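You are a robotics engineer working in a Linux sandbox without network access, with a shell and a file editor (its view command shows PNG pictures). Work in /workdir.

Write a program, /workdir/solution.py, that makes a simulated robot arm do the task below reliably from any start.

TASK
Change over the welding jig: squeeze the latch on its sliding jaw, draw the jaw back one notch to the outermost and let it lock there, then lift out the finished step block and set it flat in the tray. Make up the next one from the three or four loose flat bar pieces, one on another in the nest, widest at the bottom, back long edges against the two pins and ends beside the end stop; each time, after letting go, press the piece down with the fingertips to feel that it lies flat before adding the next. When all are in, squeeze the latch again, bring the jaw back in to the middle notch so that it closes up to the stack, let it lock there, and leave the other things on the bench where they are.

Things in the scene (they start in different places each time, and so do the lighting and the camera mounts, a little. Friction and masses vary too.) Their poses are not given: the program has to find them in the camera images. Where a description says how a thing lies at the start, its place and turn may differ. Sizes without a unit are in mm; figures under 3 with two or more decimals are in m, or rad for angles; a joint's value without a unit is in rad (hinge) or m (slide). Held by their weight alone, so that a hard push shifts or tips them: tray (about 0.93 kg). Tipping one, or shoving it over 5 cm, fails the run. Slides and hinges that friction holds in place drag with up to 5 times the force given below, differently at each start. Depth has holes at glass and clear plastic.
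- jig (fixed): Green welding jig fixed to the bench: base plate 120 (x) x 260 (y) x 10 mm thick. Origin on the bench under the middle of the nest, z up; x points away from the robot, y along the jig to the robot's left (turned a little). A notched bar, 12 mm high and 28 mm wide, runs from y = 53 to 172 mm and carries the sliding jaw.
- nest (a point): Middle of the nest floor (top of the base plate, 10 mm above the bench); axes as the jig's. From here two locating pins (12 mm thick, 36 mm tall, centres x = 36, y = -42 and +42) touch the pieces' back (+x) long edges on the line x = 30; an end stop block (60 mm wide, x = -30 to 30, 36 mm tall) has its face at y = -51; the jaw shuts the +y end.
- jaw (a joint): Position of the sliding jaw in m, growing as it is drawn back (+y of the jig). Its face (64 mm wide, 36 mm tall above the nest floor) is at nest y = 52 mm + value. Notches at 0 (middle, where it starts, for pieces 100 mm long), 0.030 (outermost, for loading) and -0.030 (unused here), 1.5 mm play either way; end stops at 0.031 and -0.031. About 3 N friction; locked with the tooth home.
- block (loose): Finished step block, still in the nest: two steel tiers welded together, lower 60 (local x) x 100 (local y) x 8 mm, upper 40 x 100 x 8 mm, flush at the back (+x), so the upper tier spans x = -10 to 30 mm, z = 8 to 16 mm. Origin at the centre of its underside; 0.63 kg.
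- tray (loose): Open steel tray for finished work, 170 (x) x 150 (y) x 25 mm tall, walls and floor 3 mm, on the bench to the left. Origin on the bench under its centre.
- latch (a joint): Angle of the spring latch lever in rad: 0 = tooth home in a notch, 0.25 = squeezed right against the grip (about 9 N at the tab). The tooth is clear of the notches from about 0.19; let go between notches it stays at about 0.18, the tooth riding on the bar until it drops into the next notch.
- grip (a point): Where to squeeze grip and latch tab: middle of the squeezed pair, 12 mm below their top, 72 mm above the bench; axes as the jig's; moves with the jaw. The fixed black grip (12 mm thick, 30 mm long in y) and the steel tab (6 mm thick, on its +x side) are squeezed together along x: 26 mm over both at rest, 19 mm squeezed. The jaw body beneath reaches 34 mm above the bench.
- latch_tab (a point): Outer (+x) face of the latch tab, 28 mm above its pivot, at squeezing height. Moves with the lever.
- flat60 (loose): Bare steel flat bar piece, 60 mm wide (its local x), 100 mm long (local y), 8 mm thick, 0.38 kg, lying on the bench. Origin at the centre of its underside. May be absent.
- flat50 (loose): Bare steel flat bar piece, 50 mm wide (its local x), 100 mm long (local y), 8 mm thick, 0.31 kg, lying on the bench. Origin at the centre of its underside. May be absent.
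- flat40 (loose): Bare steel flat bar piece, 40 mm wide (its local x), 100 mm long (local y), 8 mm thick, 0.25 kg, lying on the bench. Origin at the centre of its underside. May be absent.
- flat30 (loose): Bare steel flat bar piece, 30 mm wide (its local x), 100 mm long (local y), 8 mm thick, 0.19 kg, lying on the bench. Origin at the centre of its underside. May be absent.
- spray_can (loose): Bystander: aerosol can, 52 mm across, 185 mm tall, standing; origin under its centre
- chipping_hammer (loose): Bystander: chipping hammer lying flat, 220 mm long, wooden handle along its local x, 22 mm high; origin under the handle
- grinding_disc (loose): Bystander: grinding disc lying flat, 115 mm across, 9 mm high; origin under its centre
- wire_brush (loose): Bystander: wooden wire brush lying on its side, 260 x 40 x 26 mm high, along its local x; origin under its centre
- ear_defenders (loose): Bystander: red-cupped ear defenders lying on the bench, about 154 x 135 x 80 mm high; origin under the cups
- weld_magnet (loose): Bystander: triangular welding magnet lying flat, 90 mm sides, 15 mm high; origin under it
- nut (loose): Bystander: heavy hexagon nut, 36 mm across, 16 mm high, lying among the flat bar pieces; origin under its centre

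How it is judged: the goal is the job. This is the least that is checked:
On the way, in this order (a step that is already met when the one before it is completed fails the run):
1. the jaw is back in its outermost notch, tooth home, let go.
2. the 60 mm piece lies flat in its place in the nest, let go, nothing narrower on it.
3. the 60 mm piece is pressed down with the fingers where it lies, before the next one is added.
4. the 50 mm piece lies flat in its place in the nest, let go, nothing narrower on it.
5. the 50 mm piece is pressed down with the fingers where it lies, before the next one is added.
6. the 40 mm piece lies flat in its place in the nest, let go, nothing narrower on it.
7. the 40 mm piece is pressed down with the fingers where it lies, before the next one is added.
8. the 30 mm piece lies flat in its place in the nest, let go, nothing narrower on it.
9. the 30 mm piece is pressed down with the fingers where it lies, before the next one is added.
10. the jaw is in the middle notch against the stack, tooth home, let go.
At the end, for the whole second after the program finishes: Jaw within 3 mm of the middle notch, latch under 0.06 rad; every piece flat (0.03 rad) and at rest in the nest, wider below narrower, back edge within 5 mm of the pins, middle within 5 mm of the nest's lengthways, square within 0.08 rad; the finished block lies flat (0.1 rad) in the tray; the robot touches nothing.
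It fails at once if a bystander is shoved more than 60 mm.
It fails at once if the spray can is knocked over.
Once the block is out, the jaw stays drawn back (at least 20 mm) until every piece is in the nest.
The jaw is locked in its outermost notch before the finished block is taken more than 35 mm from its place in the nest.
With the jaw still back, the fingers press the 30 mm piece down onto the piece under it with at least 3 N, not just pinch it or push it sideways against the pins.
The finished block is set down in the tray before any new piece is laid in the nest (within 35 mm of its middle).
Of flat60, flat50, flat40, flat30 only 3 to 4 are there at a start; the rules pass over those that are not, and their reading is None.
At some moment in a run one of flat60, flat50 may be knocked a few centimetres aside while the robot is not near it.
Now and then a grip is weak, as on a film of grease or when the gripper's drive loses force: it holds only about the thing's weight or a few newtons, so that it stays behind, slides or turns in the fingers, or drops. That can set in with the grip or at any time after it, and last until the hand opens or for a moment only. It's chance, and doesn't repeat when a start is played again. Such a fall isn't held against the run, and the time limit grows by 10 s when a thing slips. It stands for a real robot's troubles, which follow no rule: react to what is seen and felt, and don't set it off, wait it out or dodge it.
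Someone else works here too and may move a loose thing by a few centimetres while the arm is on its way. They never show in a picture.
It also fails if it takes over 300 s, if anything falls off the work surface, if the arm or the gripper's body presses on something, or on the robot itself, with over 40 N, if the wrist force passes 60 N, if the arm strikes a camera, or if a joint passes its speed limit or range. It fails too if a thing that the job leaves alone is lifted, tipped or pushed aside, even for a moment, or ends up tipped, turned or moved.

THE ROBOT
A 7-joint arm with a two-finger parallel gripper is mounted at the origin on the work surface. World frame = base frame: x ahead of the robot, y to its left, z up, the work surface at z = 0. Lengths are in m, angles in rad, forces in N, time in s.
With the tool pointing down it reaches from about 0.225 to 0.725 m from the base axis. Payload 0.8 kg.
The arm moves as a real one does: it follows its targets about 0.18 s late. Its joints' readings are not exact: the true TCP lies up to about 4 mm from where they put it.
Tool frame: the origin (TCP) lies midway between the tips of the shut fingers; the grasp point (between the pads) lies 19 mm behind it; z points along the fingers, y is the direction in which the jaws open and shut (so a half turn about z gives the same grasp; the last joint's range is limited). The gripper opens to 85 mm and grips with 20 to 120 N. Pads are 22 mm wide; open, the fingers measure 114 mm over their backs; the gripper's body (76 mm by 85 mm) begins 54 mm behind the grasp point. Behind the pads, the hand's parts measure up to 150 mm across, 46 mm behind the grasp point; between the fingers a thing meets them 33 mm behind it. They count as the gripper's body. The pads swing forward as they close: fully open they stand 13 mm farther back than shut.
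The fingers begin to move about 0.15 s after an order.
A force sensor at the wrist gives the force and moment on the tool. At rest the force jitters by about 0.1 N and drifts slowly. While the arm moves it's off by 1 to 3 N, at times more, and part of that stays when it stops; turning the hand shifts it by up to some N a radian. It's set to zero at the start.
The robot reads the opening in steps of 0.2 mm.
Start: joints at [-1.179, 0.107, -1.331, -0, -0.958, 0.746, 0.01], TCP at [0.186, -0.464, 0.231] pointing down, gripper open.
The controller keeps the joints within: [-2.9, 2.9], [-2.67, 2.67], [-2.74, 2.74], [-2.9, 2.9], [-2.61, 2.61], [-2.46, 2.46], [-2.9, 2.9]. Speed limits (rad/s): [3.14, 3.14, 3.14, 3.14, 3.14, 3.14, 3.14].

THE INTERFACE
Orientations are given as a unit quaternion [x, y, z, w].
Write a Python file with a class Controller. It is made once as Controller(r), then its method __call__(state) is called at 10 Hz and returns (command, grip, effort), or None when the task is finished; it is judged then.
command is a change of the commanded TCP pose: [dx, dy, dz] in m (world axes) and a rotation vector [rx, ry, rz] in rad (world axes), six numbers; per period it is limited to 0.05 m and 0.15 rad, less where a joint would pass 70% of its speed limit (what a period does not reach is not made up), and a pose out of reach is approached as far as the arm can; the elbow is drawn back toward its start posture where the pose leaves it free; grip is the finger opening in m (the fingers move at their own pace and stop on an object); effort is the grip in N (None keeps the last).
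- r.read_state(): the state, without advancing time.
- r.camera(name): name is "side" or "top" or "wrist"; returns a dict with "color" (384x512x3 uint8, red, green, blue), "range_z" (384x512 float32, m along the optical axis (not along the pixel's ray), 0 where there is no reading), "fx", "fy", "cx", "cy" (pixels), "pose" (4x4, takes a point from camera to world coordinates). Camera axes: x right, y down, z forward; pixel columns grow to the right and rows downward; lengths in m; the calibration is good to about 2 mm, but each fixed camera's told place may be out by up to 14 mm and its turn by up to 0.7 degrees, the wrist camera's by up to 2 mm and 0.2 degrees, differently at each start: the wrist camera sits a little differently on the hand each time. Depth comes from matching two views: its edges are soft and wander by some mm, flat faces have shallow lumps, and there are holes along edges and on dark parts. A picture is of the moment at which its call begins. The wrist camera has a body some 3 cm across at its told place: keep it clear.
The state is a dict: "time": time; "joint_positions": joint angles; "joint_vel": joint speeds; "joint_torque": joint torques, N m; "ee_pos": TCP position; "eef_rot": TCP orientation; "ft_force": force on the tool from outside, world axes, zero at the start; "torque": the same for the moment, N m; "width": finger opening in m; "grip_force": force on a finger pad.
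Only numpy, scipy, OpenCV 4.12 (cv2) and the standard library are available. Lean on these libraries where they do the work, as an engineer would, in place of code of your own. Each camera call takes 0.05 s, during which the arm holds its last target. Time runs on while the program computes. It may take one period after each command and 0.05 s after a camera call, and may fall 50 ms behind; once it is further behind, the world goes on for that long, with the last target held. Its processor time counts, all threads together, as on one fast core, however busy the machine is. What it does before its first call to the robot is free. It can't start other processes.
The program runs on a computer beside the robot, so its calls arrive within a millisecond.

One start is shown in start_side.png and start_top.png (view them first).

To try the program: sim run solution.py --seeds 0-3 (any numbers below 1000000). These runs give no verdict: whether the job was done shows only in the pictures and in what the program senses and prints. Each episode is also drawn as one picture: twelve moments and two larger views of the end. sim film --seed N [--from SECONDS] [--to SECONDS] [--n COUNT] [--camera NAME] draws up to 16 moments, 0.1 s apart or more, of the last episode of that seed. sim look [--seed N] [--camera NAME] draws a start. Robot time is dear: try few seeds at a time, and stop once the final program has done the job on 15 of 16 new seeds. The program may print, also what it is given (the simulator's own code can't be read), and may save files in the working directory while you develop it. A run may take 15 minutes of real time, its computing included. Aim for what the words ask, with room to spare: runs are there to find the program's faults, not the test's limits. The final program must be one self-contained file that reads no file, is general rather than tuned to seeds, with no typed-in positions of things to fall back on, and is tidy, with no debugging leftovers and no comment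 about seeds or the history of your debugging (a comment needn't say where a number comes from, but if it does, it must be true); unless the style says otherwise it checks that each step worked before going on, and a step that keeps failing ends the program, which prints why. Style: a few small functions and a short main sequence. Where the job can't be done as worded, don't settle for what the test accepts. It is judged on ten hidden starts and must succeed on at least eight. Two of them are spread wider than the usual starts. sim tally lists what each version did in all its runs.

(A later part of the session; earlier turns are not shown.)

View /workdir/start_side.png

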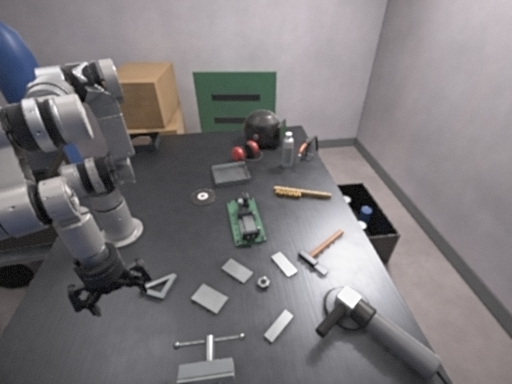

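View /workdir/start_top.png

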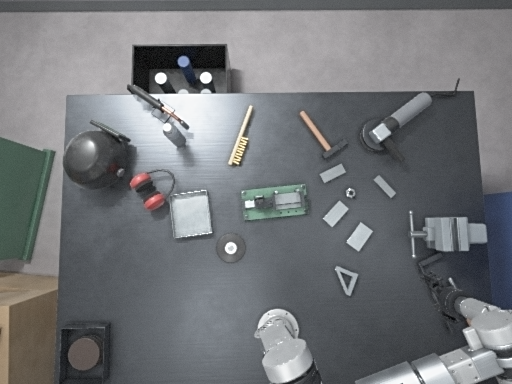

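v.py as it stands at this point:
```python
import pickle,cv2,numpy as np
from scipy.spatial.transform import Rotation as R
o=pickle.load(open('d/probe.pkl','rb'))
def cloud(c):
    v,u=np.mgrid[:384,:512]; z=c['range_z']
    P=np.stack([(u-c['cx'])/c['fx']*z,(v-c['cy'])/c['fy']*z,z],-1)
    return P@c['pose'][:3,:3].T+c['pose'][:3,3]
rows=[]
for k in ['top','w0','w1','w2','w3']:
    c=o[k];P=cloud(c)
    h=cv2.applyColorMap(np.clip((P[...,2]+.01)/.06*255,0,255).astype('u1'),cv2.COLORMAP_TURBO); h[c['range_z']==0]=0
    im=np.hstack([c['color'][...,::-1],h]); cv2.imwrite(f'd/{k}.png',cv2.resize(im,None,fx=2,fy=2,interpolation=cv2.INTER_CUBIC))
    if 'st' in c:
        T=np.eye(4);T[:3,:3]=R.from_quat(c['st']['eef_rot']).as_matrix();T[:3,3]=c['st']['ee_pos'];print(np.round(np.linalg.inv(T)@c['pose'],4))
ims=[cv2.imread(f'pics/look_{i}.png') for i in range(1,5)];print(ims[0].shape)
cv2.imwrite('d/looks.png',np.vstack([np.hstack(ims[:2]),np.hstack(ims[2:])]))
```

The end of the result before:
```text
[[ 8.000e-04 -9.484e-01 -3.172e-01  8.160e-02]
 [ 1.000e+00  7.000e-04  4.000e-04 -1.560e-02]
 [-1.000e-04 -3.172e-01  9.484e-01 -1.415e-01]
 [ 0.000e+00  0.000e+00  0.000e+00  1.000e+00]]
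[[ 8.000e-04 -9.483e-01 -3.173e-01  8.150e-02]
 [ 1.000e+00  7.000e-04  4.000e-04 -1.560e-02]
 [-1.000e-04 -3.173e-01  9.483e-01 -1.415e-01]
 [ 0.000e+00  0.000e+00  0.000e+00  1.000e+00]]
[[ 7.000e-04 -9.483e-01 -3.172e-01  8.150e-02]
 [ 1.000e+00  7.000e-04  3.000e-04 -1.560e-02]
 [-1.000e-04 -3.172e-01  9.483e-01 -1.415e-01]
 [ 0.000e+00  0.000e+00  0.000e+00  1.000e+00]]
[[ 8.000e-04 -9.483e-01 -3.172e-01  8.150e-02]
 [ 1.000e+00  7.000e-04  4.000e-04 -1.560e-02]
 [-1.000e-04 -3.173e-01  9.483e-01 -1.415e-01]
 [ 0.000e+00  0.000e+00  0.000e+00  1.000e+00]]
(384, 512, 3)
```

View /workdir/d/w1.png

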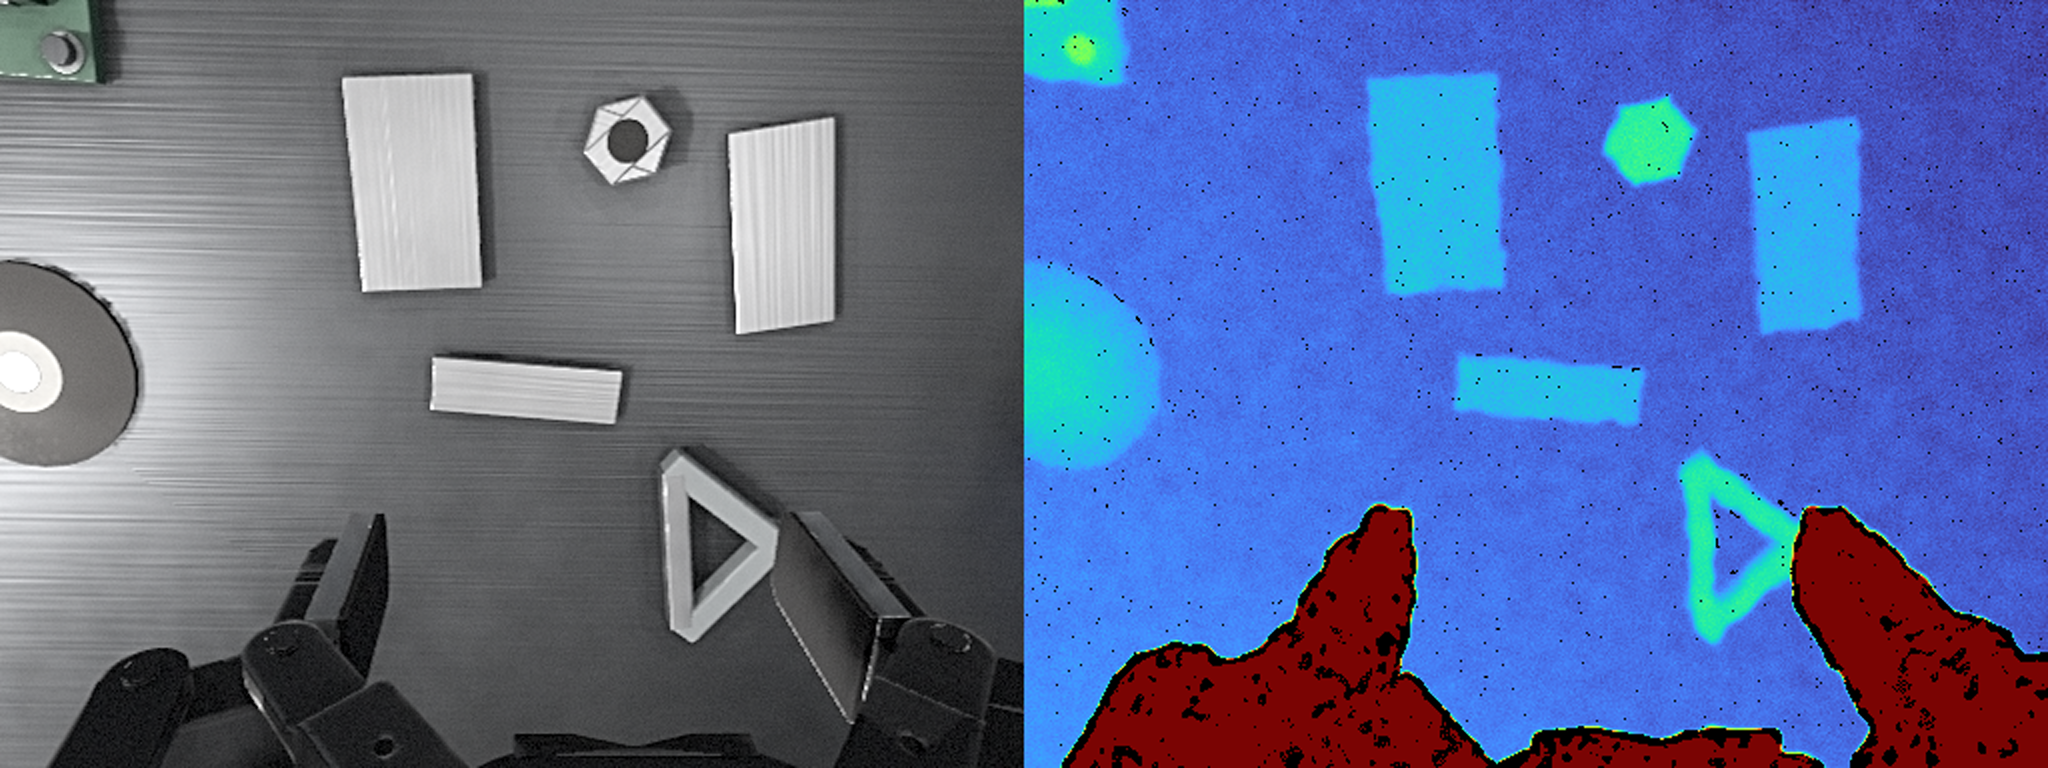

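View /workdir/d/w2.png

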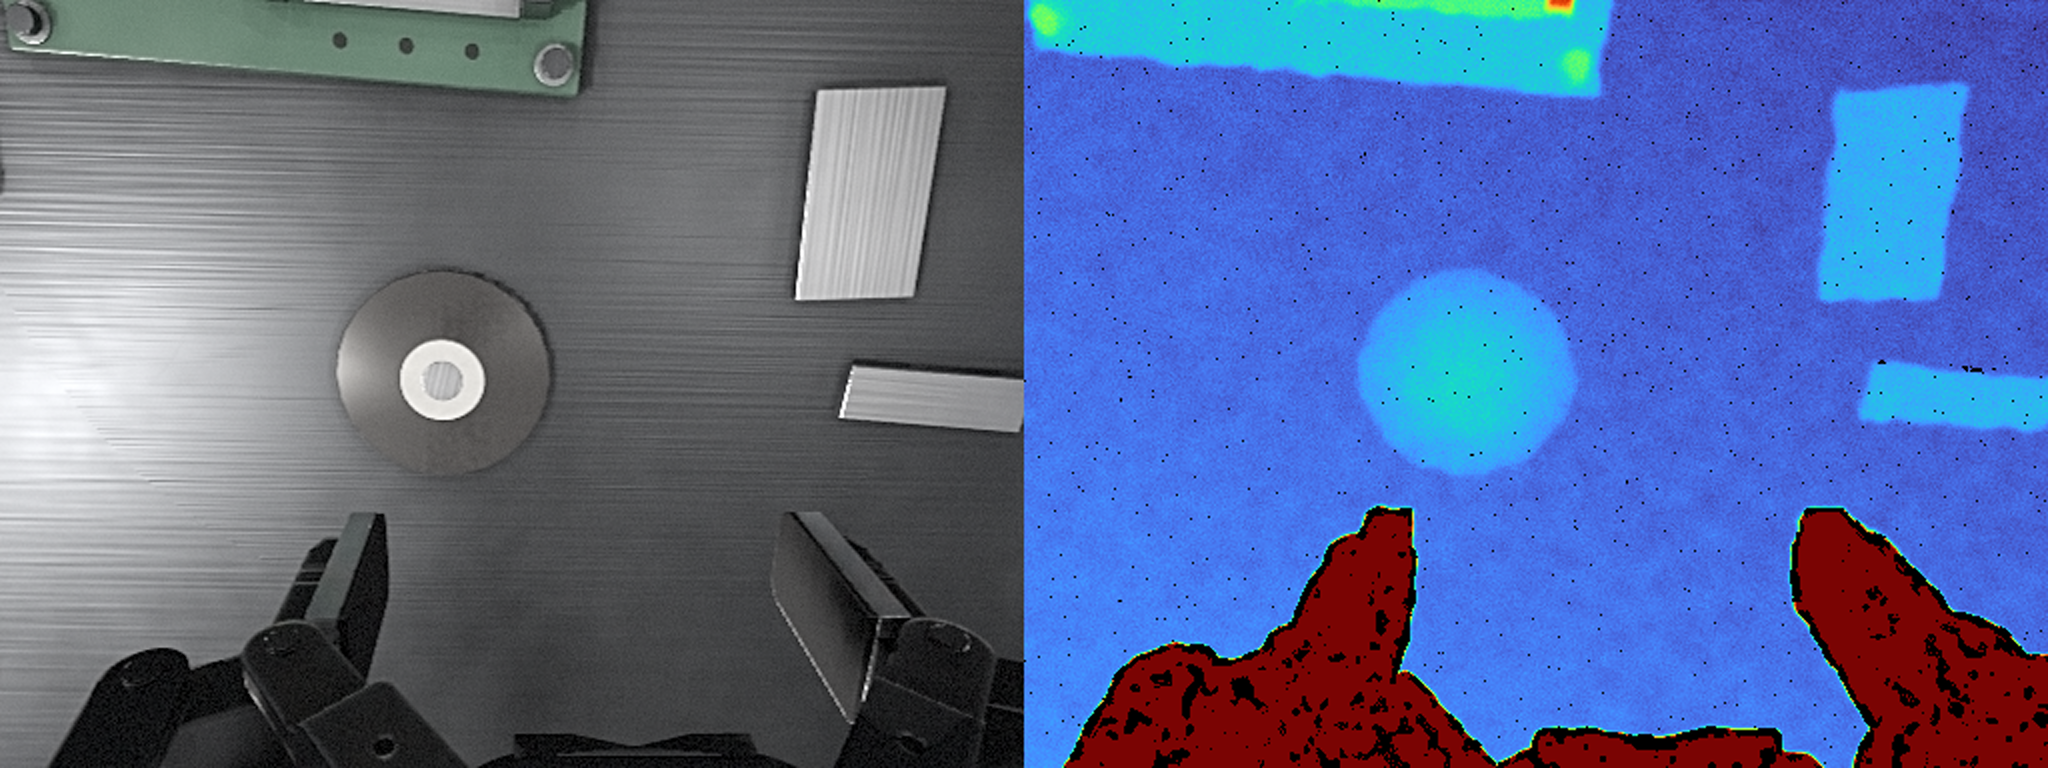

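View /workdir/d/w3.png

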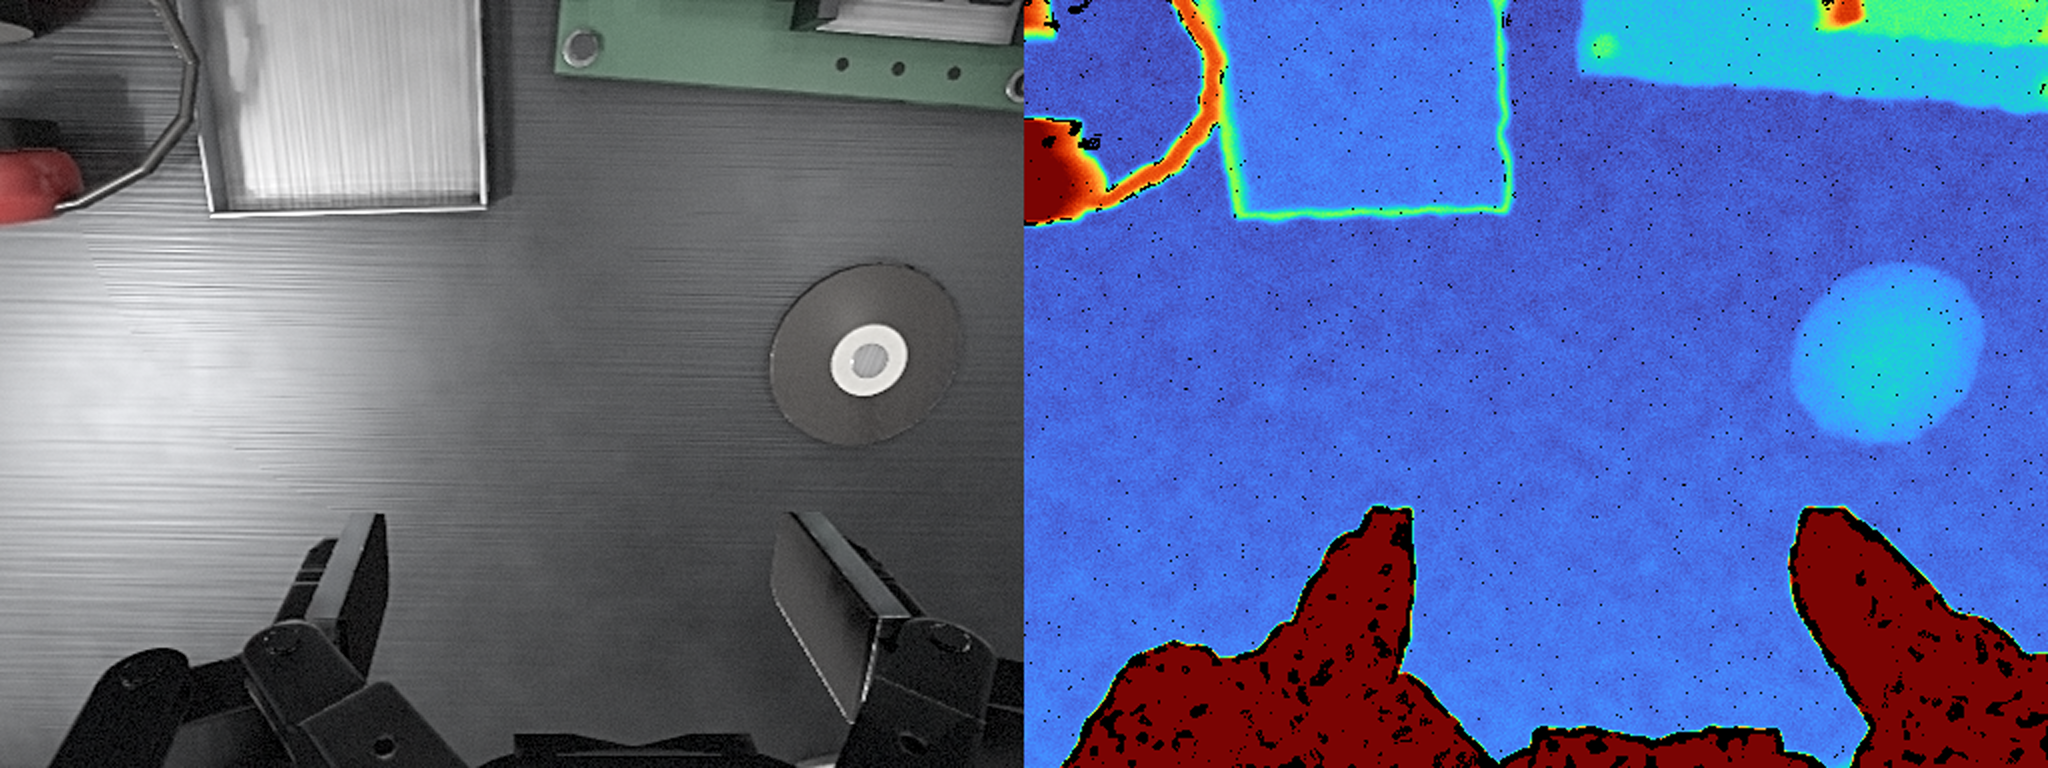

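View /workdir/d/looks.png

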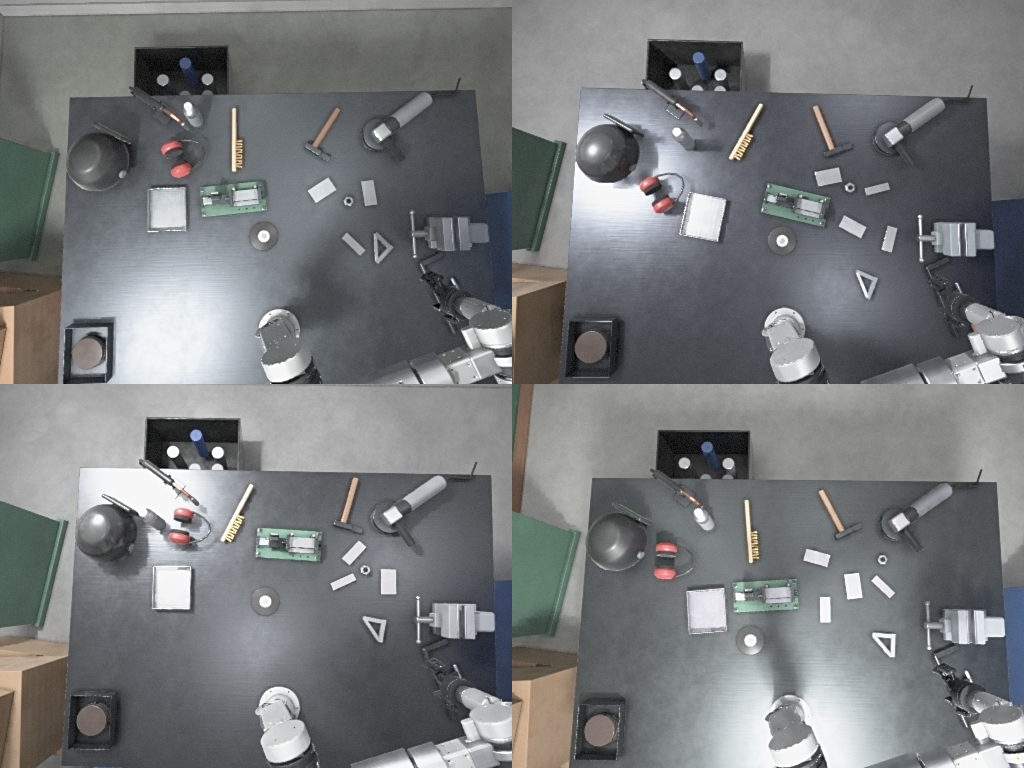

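```bash
cd /workdir; cat > probe2.py <<'E'
import numpy as np, pickle, cv2
from scipy.spatial.transform import Rotation as R
np.set_printoptions(precision=4,suppress=True,linewidth=200)
def cloud(c):
    v,u=np.mgrid[:384,:512]; z=c['range_z']
    P=np.stack([(u-c['cx'])/c['fx']*z,(v-c['cy'])/c['fy']*z,z],-1)
    return P@c['pose'][:3,:3].T+c['pose'][:3,3]
def down(y): return R.from_euler('z',y)*R.from_quat([1,0,0,0])
class Controller:
    def __init__(s,r):
        s.r=r; s.g=s.main(); s.out={}; s.w=.085; s.e=40
    def __call__(s,st):
        s.st=st
        return next(s.g,None)
    def wait(s,n):
        for i in range(n): yield np.zeros(6),s.w,s.e
    def step(s,d):
        s.p=s.p+d; yield np.r_[d,0,0,0],s.w,s.e
    def go(s,p,rot,n=5):
        p=np.array(p); d=p-s.p; w=(rot*s.R.inv()).as_rotvec()
        k=int(max(np.linalg.norm(d)/.02,np.linalg.norm(w)/.08,3))+1
        for a in np.diff(.5-.5*np.cos(np.linspace(0,np.pi,k+1))): yield np.r_[d*a,w*a],s.w,s.e
        s.p=p;s.R=rot
        for i in range(n):
            yield from s.wait(1); print('  settle',(s.st['ee_pos']-p)*1e3,s.st['ft_force'])
    def snap(s,k):
        s.out[k]=s.r.camera('wrist'); s.out[k]['st']=s.st
    def main(s):
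        for i in range(10):
            yield from s.wait(1); print(s.st['ee_pos'])
        s.p=np.array(s.st['ee_pos']); s.R=R.from_quat(s.st['eef_rot'])
        c=s.r.camera('top'); P=cloud(c); h=cv2.cvtColor(c['color'],cv2.COLOR_RGB2HSV)
        m=(h[...,0]>45)&(h[...,0]<90)&(h[...,1]>50)&(abs(P[...,2])<.03)&(abs(P[...,1])<.4)&(P[...,0]>.2)&(P[...,0]<.75)
        j=np.median(P[m],0); print(j)
        Y=down(-np.pi/2)
        yield from s.go([j[0],j[1]+.02,.2],Y); s.snap('a')
        yield from s.go([j[0],j[1]-.03,.11],Y,5); s.snap('b')
        yield from s.go([j[0],j[1]+.08,.13],Y,5); s.snap('c')
        yield from s.go([j[0],j[1]-.02,.2],down(np.pi/2)); s.snap('d')
        yield from s.go([j[0]-.03,j[1]+.05,.12],down(0)); s.snap('e')
        yield from s.go([.36,-.10,.12],Y)
        for w in [.085,.072,.06,.045,.03,.0]:
            s.w=w
            yield from s.go([.36,-.10,.012 if w<.07 else .002],Y,0) if w<.08 else s.go([.36,-.10,.0],Y,0)
            yield from s.wait(6)
            f0=s.st['ft_force']; L=[]
            while s.st['ft_force'][2]-f0[2]<6:
                yield from s.step(np.array([0,0,-.0007])); L.append([s.p[2]*1e3,s.st['ee_pos'][2]*1e3,s.st['ft_force'][2]-f0[2]])
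            for i in range(8):
                yield from s.wait(1);L.append([s.p[2]*1e3,s.st['ee_pos'][2]*1e3,s.st['ft_force'][2]-f0[2]])
            print(w,s.st['width']);print(np.array(L[-16:]).T.round(2))
            yield from s.go([.36,-.10,.012],Y,0)
        yield from s.go([.36,-.10,.1],Y,0);yield from s.wait(5); s.snap('f')
        pickle.dump(s.out,open('d/probe2.pkl','wb'))
E
sim run probe2.py --seeds 0; sed -i "s/probe.pkl/probe2.pkl/; s/for k in \[.*/for k in o:/" v.py; python3 v.py >/dev/null
```

```text
seed 0: ran (51.65 s)
  peaks (forces smoothed over 0.04 s; joint_speed as a share of its limit): {'wrist_N': 14.47, 'joint_speed': 0.42}
  printed:
    [ 0.1848 -0.4588  0.2255]
    [ 0.1848 -0.4588  0.2254]
    [ 0.1847 -0.4589  0.2255]
    [ 0.1848 -0.4588  0.2254]
    [ 0.1848 -0.4589  0.2255]
    [ 0.1848 -0.4589  0.2256]
    [ 0.1848 -0.4588  0.2256]
    [ 0.1847 -0.4588  0.2256]
    [ 0.1848 -0.4588  0.2256]
    [ 0.1848 -0.4588  0.2256]
    [0.574  0.162  0.0138]
      settle [-0.091  -7.0904  5.1625] [ 1.6046 -0.2896 -0.1702]
      settle [ 0.8289 -6.0933  5.4721] [ 1.3141 -0.6177 -0.1199]
      settle [ 1.2737 -5.7206  5.7682] [ 1.1113 -0.6606 -0.2762]
      settle [ 1.4063 -5.5635  5.8221] [ 1.2297 -0.9117 -0.0161]
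      settle [ 1.48   -5.4422  5.7814] [ 1.4127 -0.4879  0.1469]
      settle [ 0.9496 -1.1793 13.2134] [ 1.6948 -0.5311 -0.4052]
      settle [ 1.2965 -3.6807  8.6182] [ 1.3787 -0.6845 -0.2077]
      settle [ 2.283  -4.1138  7.8338] [ 1.3446 -0.6139  0.1141]
      settle [ 1.9853 -4.4574  6.8982] [ 1.3335 -0.5138 -0.1603]
      settle [ 2.0004 -4.634   6.6545] [ 1.4006 -0.3561  0.0967]
      settle [  1.1483 -13.5486   2.9099] [ 1.1331  0.7329 -0.4486]
      settle [ 1.1671 -8.3095  4.2478] [ 1.6847 -0.1769  0.2645]
      settle [ 1.4893 -7.2064  4.9406] [ 1.5065 -0.4829 -0.0677]
      settle [ 1.7042 -6.7043  5.4106] [ 1.613  -0.5008 -0.0538]
      settle [ 1.8015 -6.407   5.5965] [ 1.5014 -0.6586 -0.1279]
      settle [ 1.6678 -4.576   5.3878] [-2.7864 -7.1416 -0.0203]
      settle [ 1.6059 -4.8412  5.5369] [-2.6343 -7.2508 -0.2747]
      settle [ 1.5668 -4.9964  5.6062] [-2.7145 -7.1929 -0.2455]
      settle [ 1.557  -5.0659  5.632 ] [-2.7885 -7.2437 -0.3613]
      settle [ 1.5433 -5.1112  5.659 ] [-2.6736 -7.1655 -0.1308]
      settle [ 2.0478 -5.2395  9.161 ] [-4.0611 -1.8116  0.0083]
      settle [ 2.0265 -5.1028  7.9595] [-4.1125 -1.779  -0.1017]
      settle [ 1.6736 -5.1844  6.8038] [-4.0892 -1.7646 -0.0561]
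      settle [ 1.6142 -5.1425  6.3078] [-4.131  -1.8649 -0.0686]
      settle [ 1.6032 -5.1538  6.0473] [-4.1528 -1.8467 -0.02  ]
      settle [ 4.1584 -2.3821  7.0841] [ 1.8454 -0.5427 -0.0461]
      settle [ 2.7578 -4.1832  6.4289] [ 1.4519 -0.6117 -0.0037]
      settle [ 2.1802 -4.7939  6.1277] [ 1.6611 -0.2615  0.1983]
      settle [ 2.0206 -5.0362  6.0271] [ 1.5983 -0.527   0.0438]
      settle [ 1.8654 -5.1226  5.9014] [ 1.3778 -0.4699 -0.0011]
    0.085 0.08508500000000001
    [[-16.1  -16.8  -17.5  -18.2  -18.9  -19.6  -20.3  -21.   -21.   -21.   -21.   -21.   -21.   -21.   -21.   -21.  ]
     [ -9.21  -9.91 -10.6  -11.29 -12.   -12.72 -13.24 -13.37 -13.44 -13.42 -13.43 -13.43 -13.45 -13.44 -13.44 -13.42]
     [ -0.29  -0.11  -0.01   0.05  -0.22  -0.1    1.82   6.14   9.17   9.85   9.92  10.36  10.51  10.41  10.44  10.48]]
    0.072 0.072046
    [[-12.   -12.7  -13.4  -14.1  -14.8  -15.5  -16.2  -16.9  -16.9  -16.9  -16.9  -16.9  -16.9  -16.9  -16.9  -16.9 ]
     [ -5.11  -5.8   -6.51  -7.21  -7.91  -8.61  -8.65  -8.72  -8.78  -8.8   -8.81  -8.83  -8.82  -8.81  -8.83  -8.81]
     [ -0.03  -0.03   0.05   0.31  -0.21   0.98   3.43   8.22  12.01  12.39  12.85  13.15  13.15  13.08  13.12  13.11]]
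    0.06 0.060112
    [[ -8.3   -9.    -9.7  -10.4  -11.1  -11.8  -12.5  -13.2  -13.2  -13.2  -13.2  -13.2  -13.2  -13.2  -13.2  -13.2 ]
     [ -1.4   -2.11  -2.8   -3.51  -4.21  -4.91  -5.37  -5.47  -5.5   -5.55  -5.55  -5.55  -5.57  -5.56  -5.56  -5.56]
     [  0.27   0.28   0.36   0.05   0.22   0.2    1.61   6.17   8.68  10.59  11.51  11.07  11.15  11.28  11.4   11.37]]
    0.045 0.045084
    [[ -6.2   -6.9   -7.6   -8.3   -9.    -9.7  -10.4  -11.1  -11.1  -11.1  -11.1  -11.1  -11.1  -11.1  -11.1  -11.1 ]
     [  0.69  -0.01  -0.72  -1.42  -2.12  -2.52  -2.62  -2.69  -2.73  -2.76  -2.76  -2.76  -2.74  -2.74  -2.75  -2.76]
     [  0.24   0.11   0.06   0.16   0.11   1.04   5.35   8.84  13.35  13.35  14.52  14.5   14.17  14.35  14.32  14.29]]
    0.03 0.030056
    [[-4.1  -4.8  -5.5  -6.2  -6.9  -7.6  -8.3  -9.   -9.   -9.   -9.   -9.   -9.   -9.   -9.   -9.  ]
     [ 2.8   2.09  1.38  0.71 -0.01 -0.69 -0.89 -0.94 -0.97 -0.98 -1.   -1.   -1.   -0.99 -0.99 -1.  ]
     [ 0.09  0.2   0.11  0.24  0.22  0.19  4.19  7.81 10.94 11.49 12.77 13.01 12.86 12.83 12.79 12.82]]
    0.0 0.0
    [[-3.4  -4.1  -4.8  -5.5  -6.2  -6.9  -7.6  -8.3  -8.3  -8.3  -8.3  -8.3  -8.3  -8.3  -8.3  -8.3 ]
     [ 3.5   2.8   2.1   1.39  0.7   0.01 -0.4  -0.51 -0.53 -0.51 -0.53 -0.53 -0.53 -0.55 -0.54 -0.54]
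     [ 0.46  0.2   0.29  0.31  0.34  0.3   1.14  6.05  8.63 10.58 11.18 11.54 11.44 11.59 11.67 11.68]]
seed 0 drawn, picture: /workdir/pics/film_2_0.png
1 run
```

View /workdir/d/a.png

View /workdir/d/b.png

View /workdir/d/c.png

View /workdir/d/e.png

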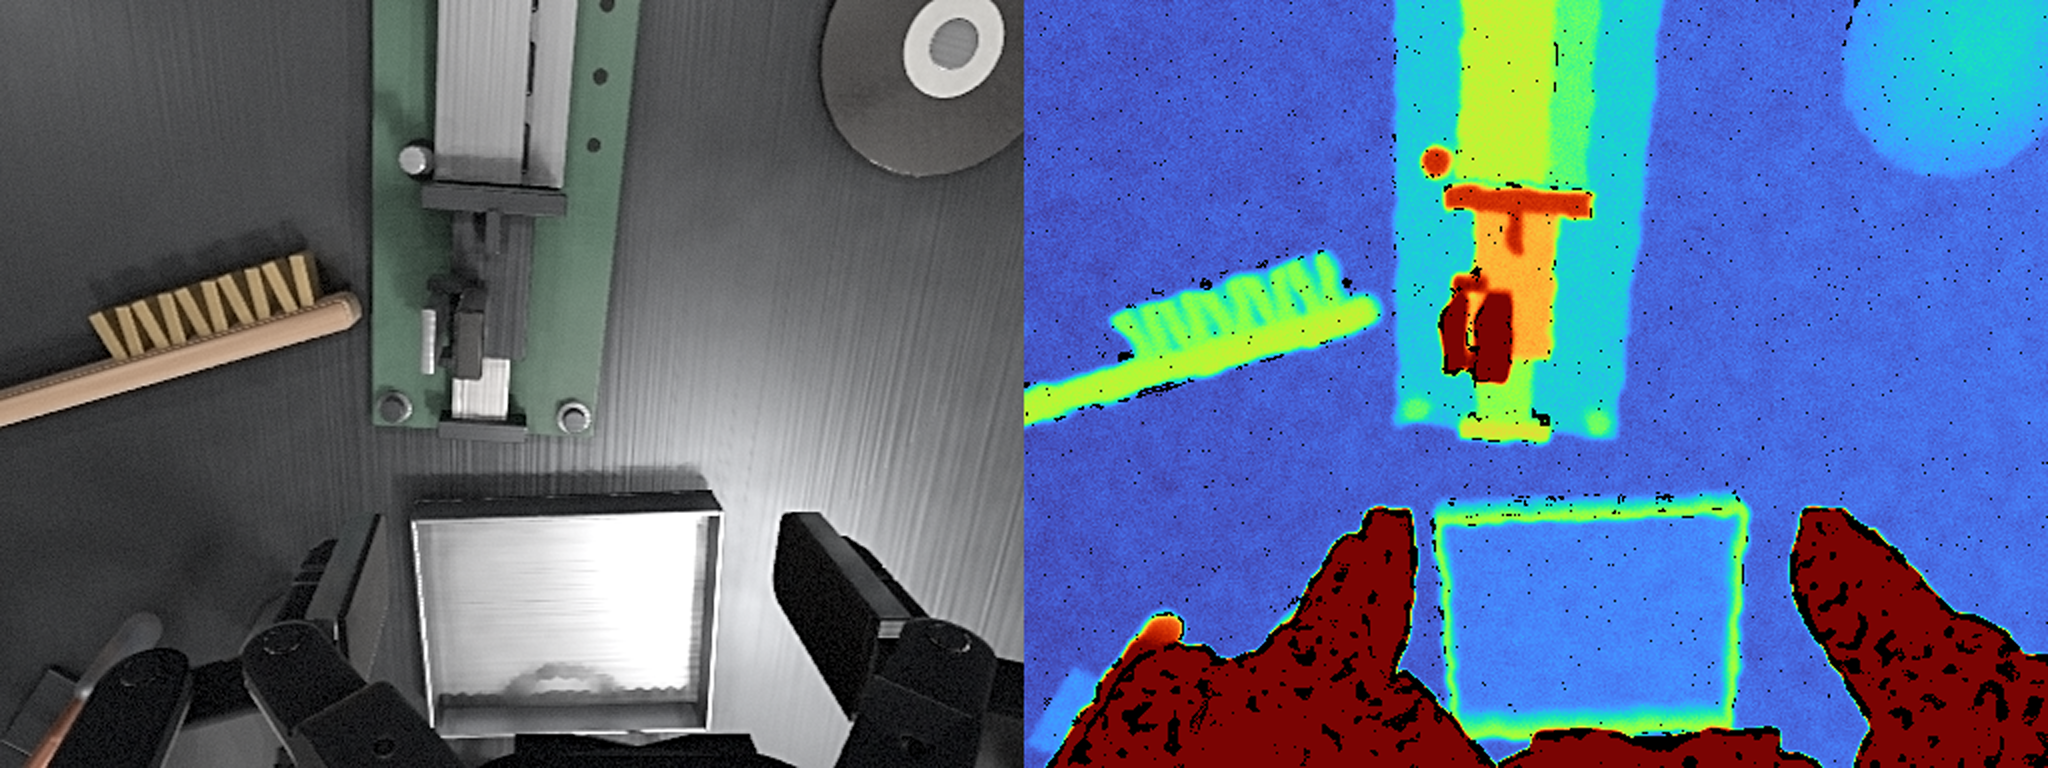

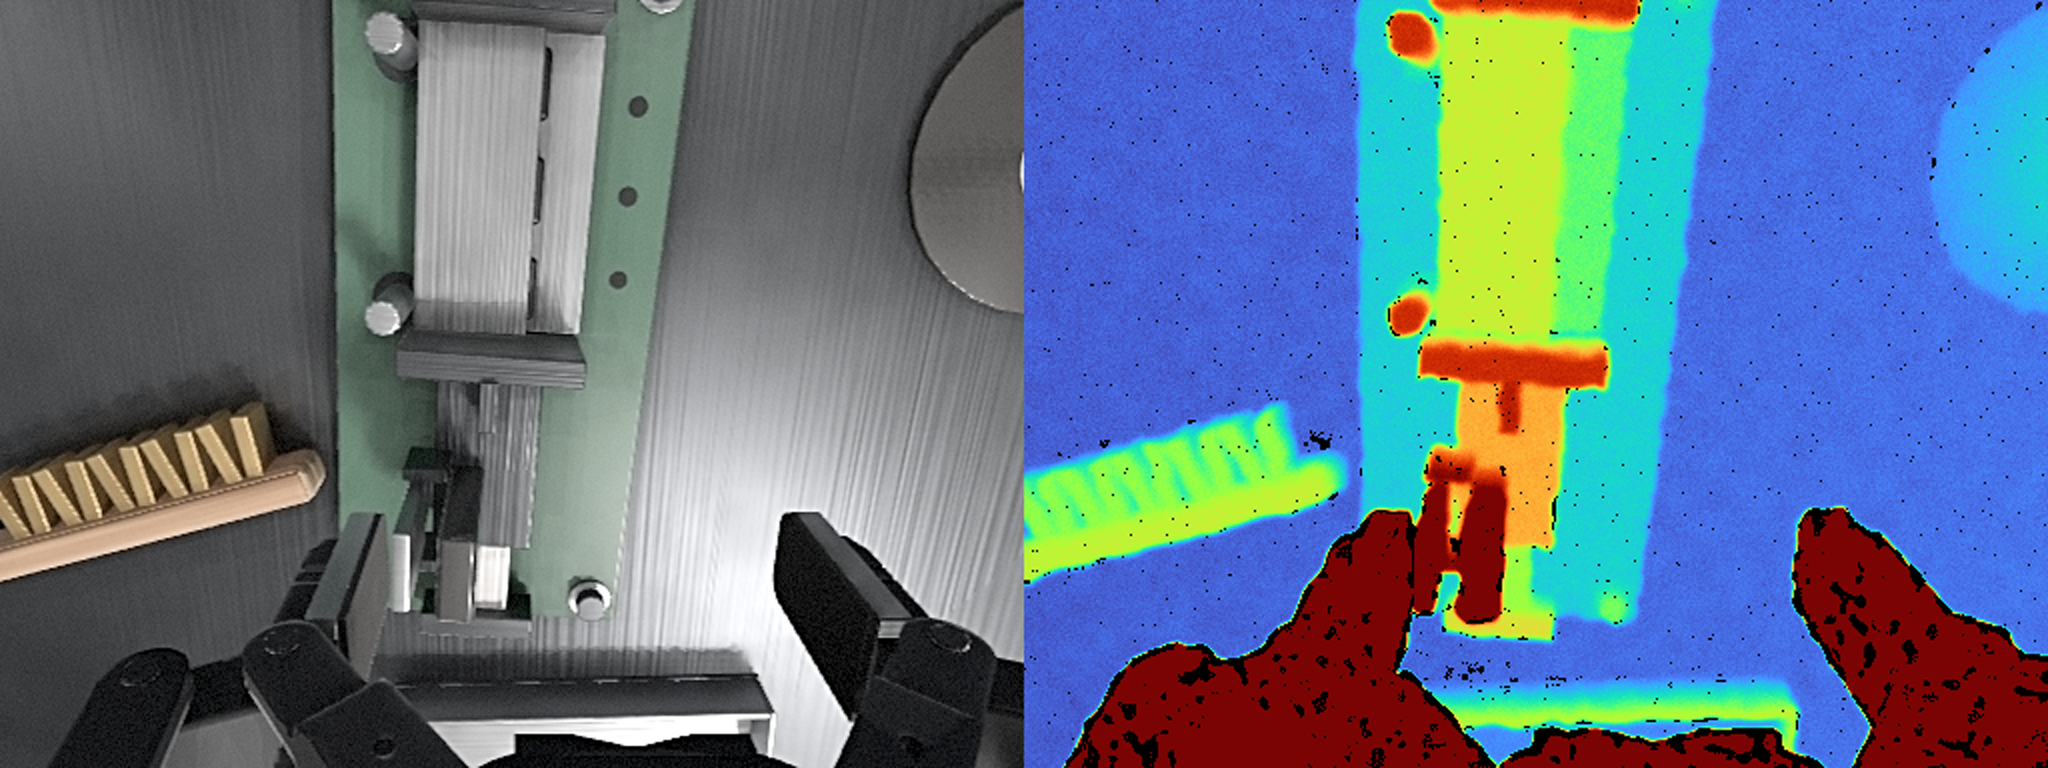

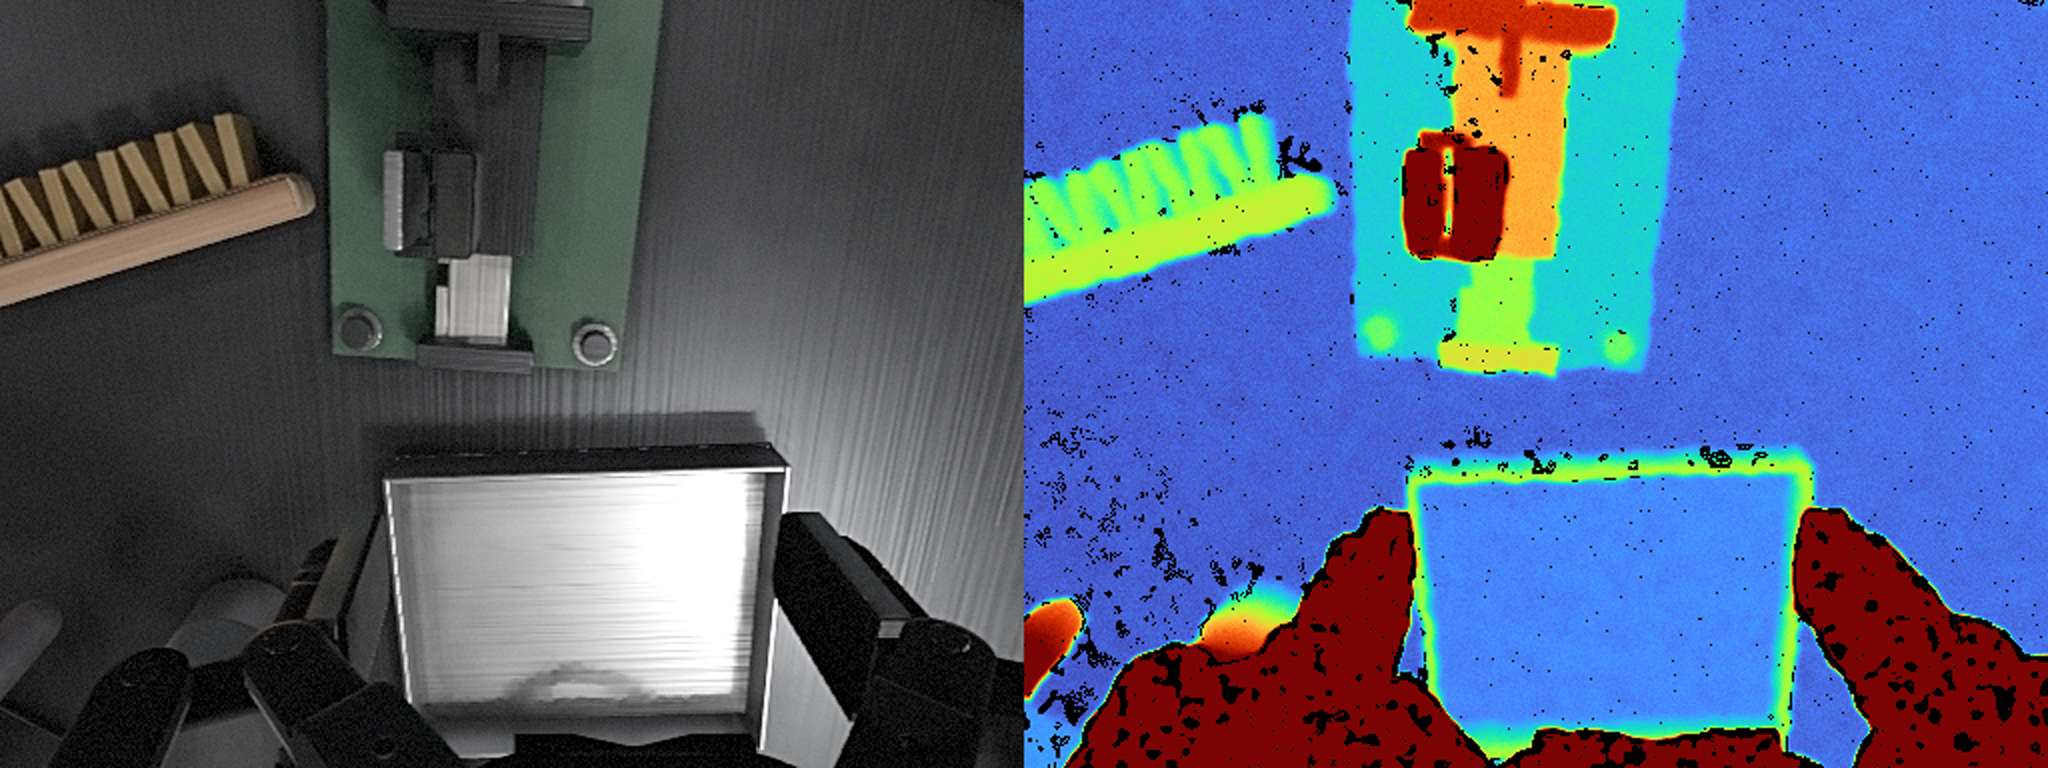

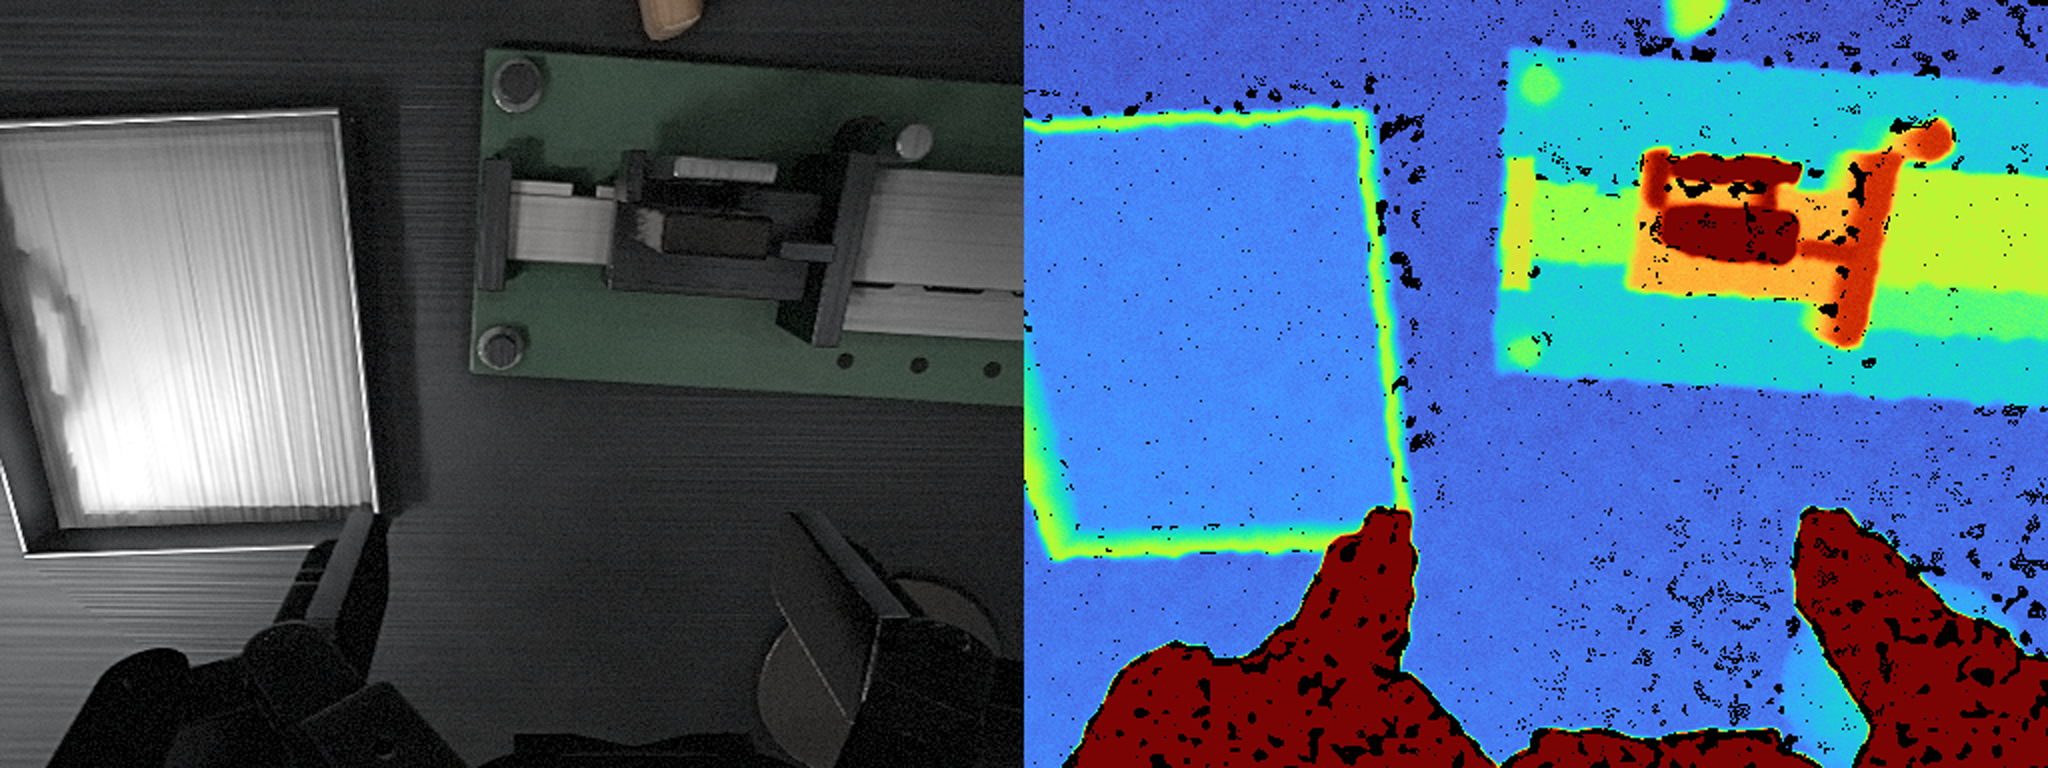

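```bash
cd /workdir; cat > v2.py <<'E'
import pickle,cv2,numpy as np
from scipy import ndimage as ni
o=pickle.load(open('d/probe2.pkl','rb'))
def cloud(c):
    v,u=np.mgrid[:384,:512]; z=c['range_z']
    P=np.stack([(u-c['cx'])/c['fx']*z,(v-c['cy'])/c['fy']*z,z],-1)
    return (P@c['pose'][:3,:3].T+c['pose'][:3,3])
ims=[]
for k in 'abcde':
    c=o[k];P=cloud(c);ok=c['range_z']>0;Q=P[ok]
    m=abs(Q[:,2])<.006
    for i in range(3):
        A=np.c_[Q[:,:2]-Q[:,:2].mean(0),np.ones(len(Q))];co=np.linalg.lstsq(A[m],Q[m,2],rcond=None)[0];m=abs(Q[:,2]-A@co)<.002
    print(k,co,np.std((Q[:,2]-A@co)[m]))
    Q[:,2]-=A@co
    a=-.062;cs,sn=np.cos(a),np.sin(a);L=(Q[:,:2]-[.573,.108])@np.array([[cs,-sn],[sn,cs]])
    H=np.full((160,300),-1.);i=np.floor(L*1e3+[80,100]).astype(int);g=(i>=0).all(1)&(i<[160,300]).all(1)
    np.maximum.at(H,(i[g,0],i[g,1]),Q[g,2])
    e=H<-.5;d,ix=ni.distance_transform_edt(e,return_indices=True);H=H[tuple(ix)];
    h=cv2.applyColorMap(np.clip((H+.005)/.095*255,0,255).astype('u1'),cv2.COLORMAP_TURBO);h[d>1.5]=0
    h=cv2.resize(h,None,fx=3,fy=3,interpolation=0)
    for x in range(0,300,20): h[:,x*3]=h[:,x*3]//2+100; cv2.putText(h,str(x-100),(x*3,10),0,.4,(255,255,255))
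    for x in range(0,160,20): h[x*3]=h[x*3]//2+100; cv2.putText(h,str(x-80),(0,x*3),0,.4,(255,255,255))
    ims.append(h)
    for nm,lo,hi in [('plate',.006,.014),('tier2',.023,.029),('grip',.075,.1)]:
        s=(Q[:,2]>lo)&(Q[:,2]<hi)&(abs(L[:,0])<.07)&(abs(L[:,1]-.05)<.14)
        if s.sum()>20:print(nm,np.median(Q[s,2]),np.percentile(L[s],[1,99],axis=0).T.round(4).tolist())
cv2.imwrite('d/hm.png',np.vstack([np.hstack(ims[:2]),np.hstack(ims[2:4])]))
E
python3 v2.py
```

View /workdir/d/hm.png

```text
a [-0.00458405  0.00124575 -0.00302097] 0.0008089814098548495
plate 0.010088751669779478 [[-0.0428, 0.0694], [-0.0793, 0.18]]
tier2 0.02608348744510061 [[0.0005, 0.0548], [-0.0749, 0.1691]]
grip 0.08446852854518445 [[0.025, 0.0507], [0.0476, 0.0785]]
b [-0.00452687  0.00064948 -0.0026278 ] 0.0007002215099958496
plate 0.010102862172505892 [[-0.0515, 0.0695], [-0.0876, 0.1778]]
tier2 0.026015100457675463 [[-0.0246, 0.0561], [-0.0892, 0.1747]]
grip 0.08469127864437244 [[-0.059, 0.0516], [0.0468, 0.0868]]
c [-0.00506009  0.00576358 -0.00240991] 0.0009359516257321718
plate 0.01020959273006053 [[-0.0452, 0.0693], [-0.0065, 0.1799]]
tier2 0.02669877509305152 [[-0.055, 0.0602], [-0.0034, 0.1786]]
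grip 0.08535888479560405 [[0.024, 0.0504], [0.0474, 0.0761]]
d [-0.0104212  -0.00174758 -0.00286751] 0.0007735128598536373
plate 0.010116083928826888 [[-0.0395, 0.0692], [-0.0865, 0.1766]]
tier2 0.025977745205486697 [[-0.0492, 0.0585], [-0.0887, 0.1745]]
grip 0.08431622078301101 [[0.024, 0.0503], [0.0446, 0.0744]]
e [-0.00445512  0.00776456 -0.00179187] 0.0010464965611180388
plate 0.009649221079101046 [[-0.0379, 0.0695], [-0.0856, 0.176]]
tier2 0.026045852395582186 [[-0.0072, 0.0553], [-0.0704, 0.171]]
grip 0.08461704523588488 [[0.0225, 0.0487], [0.044, 0.0756]]
```

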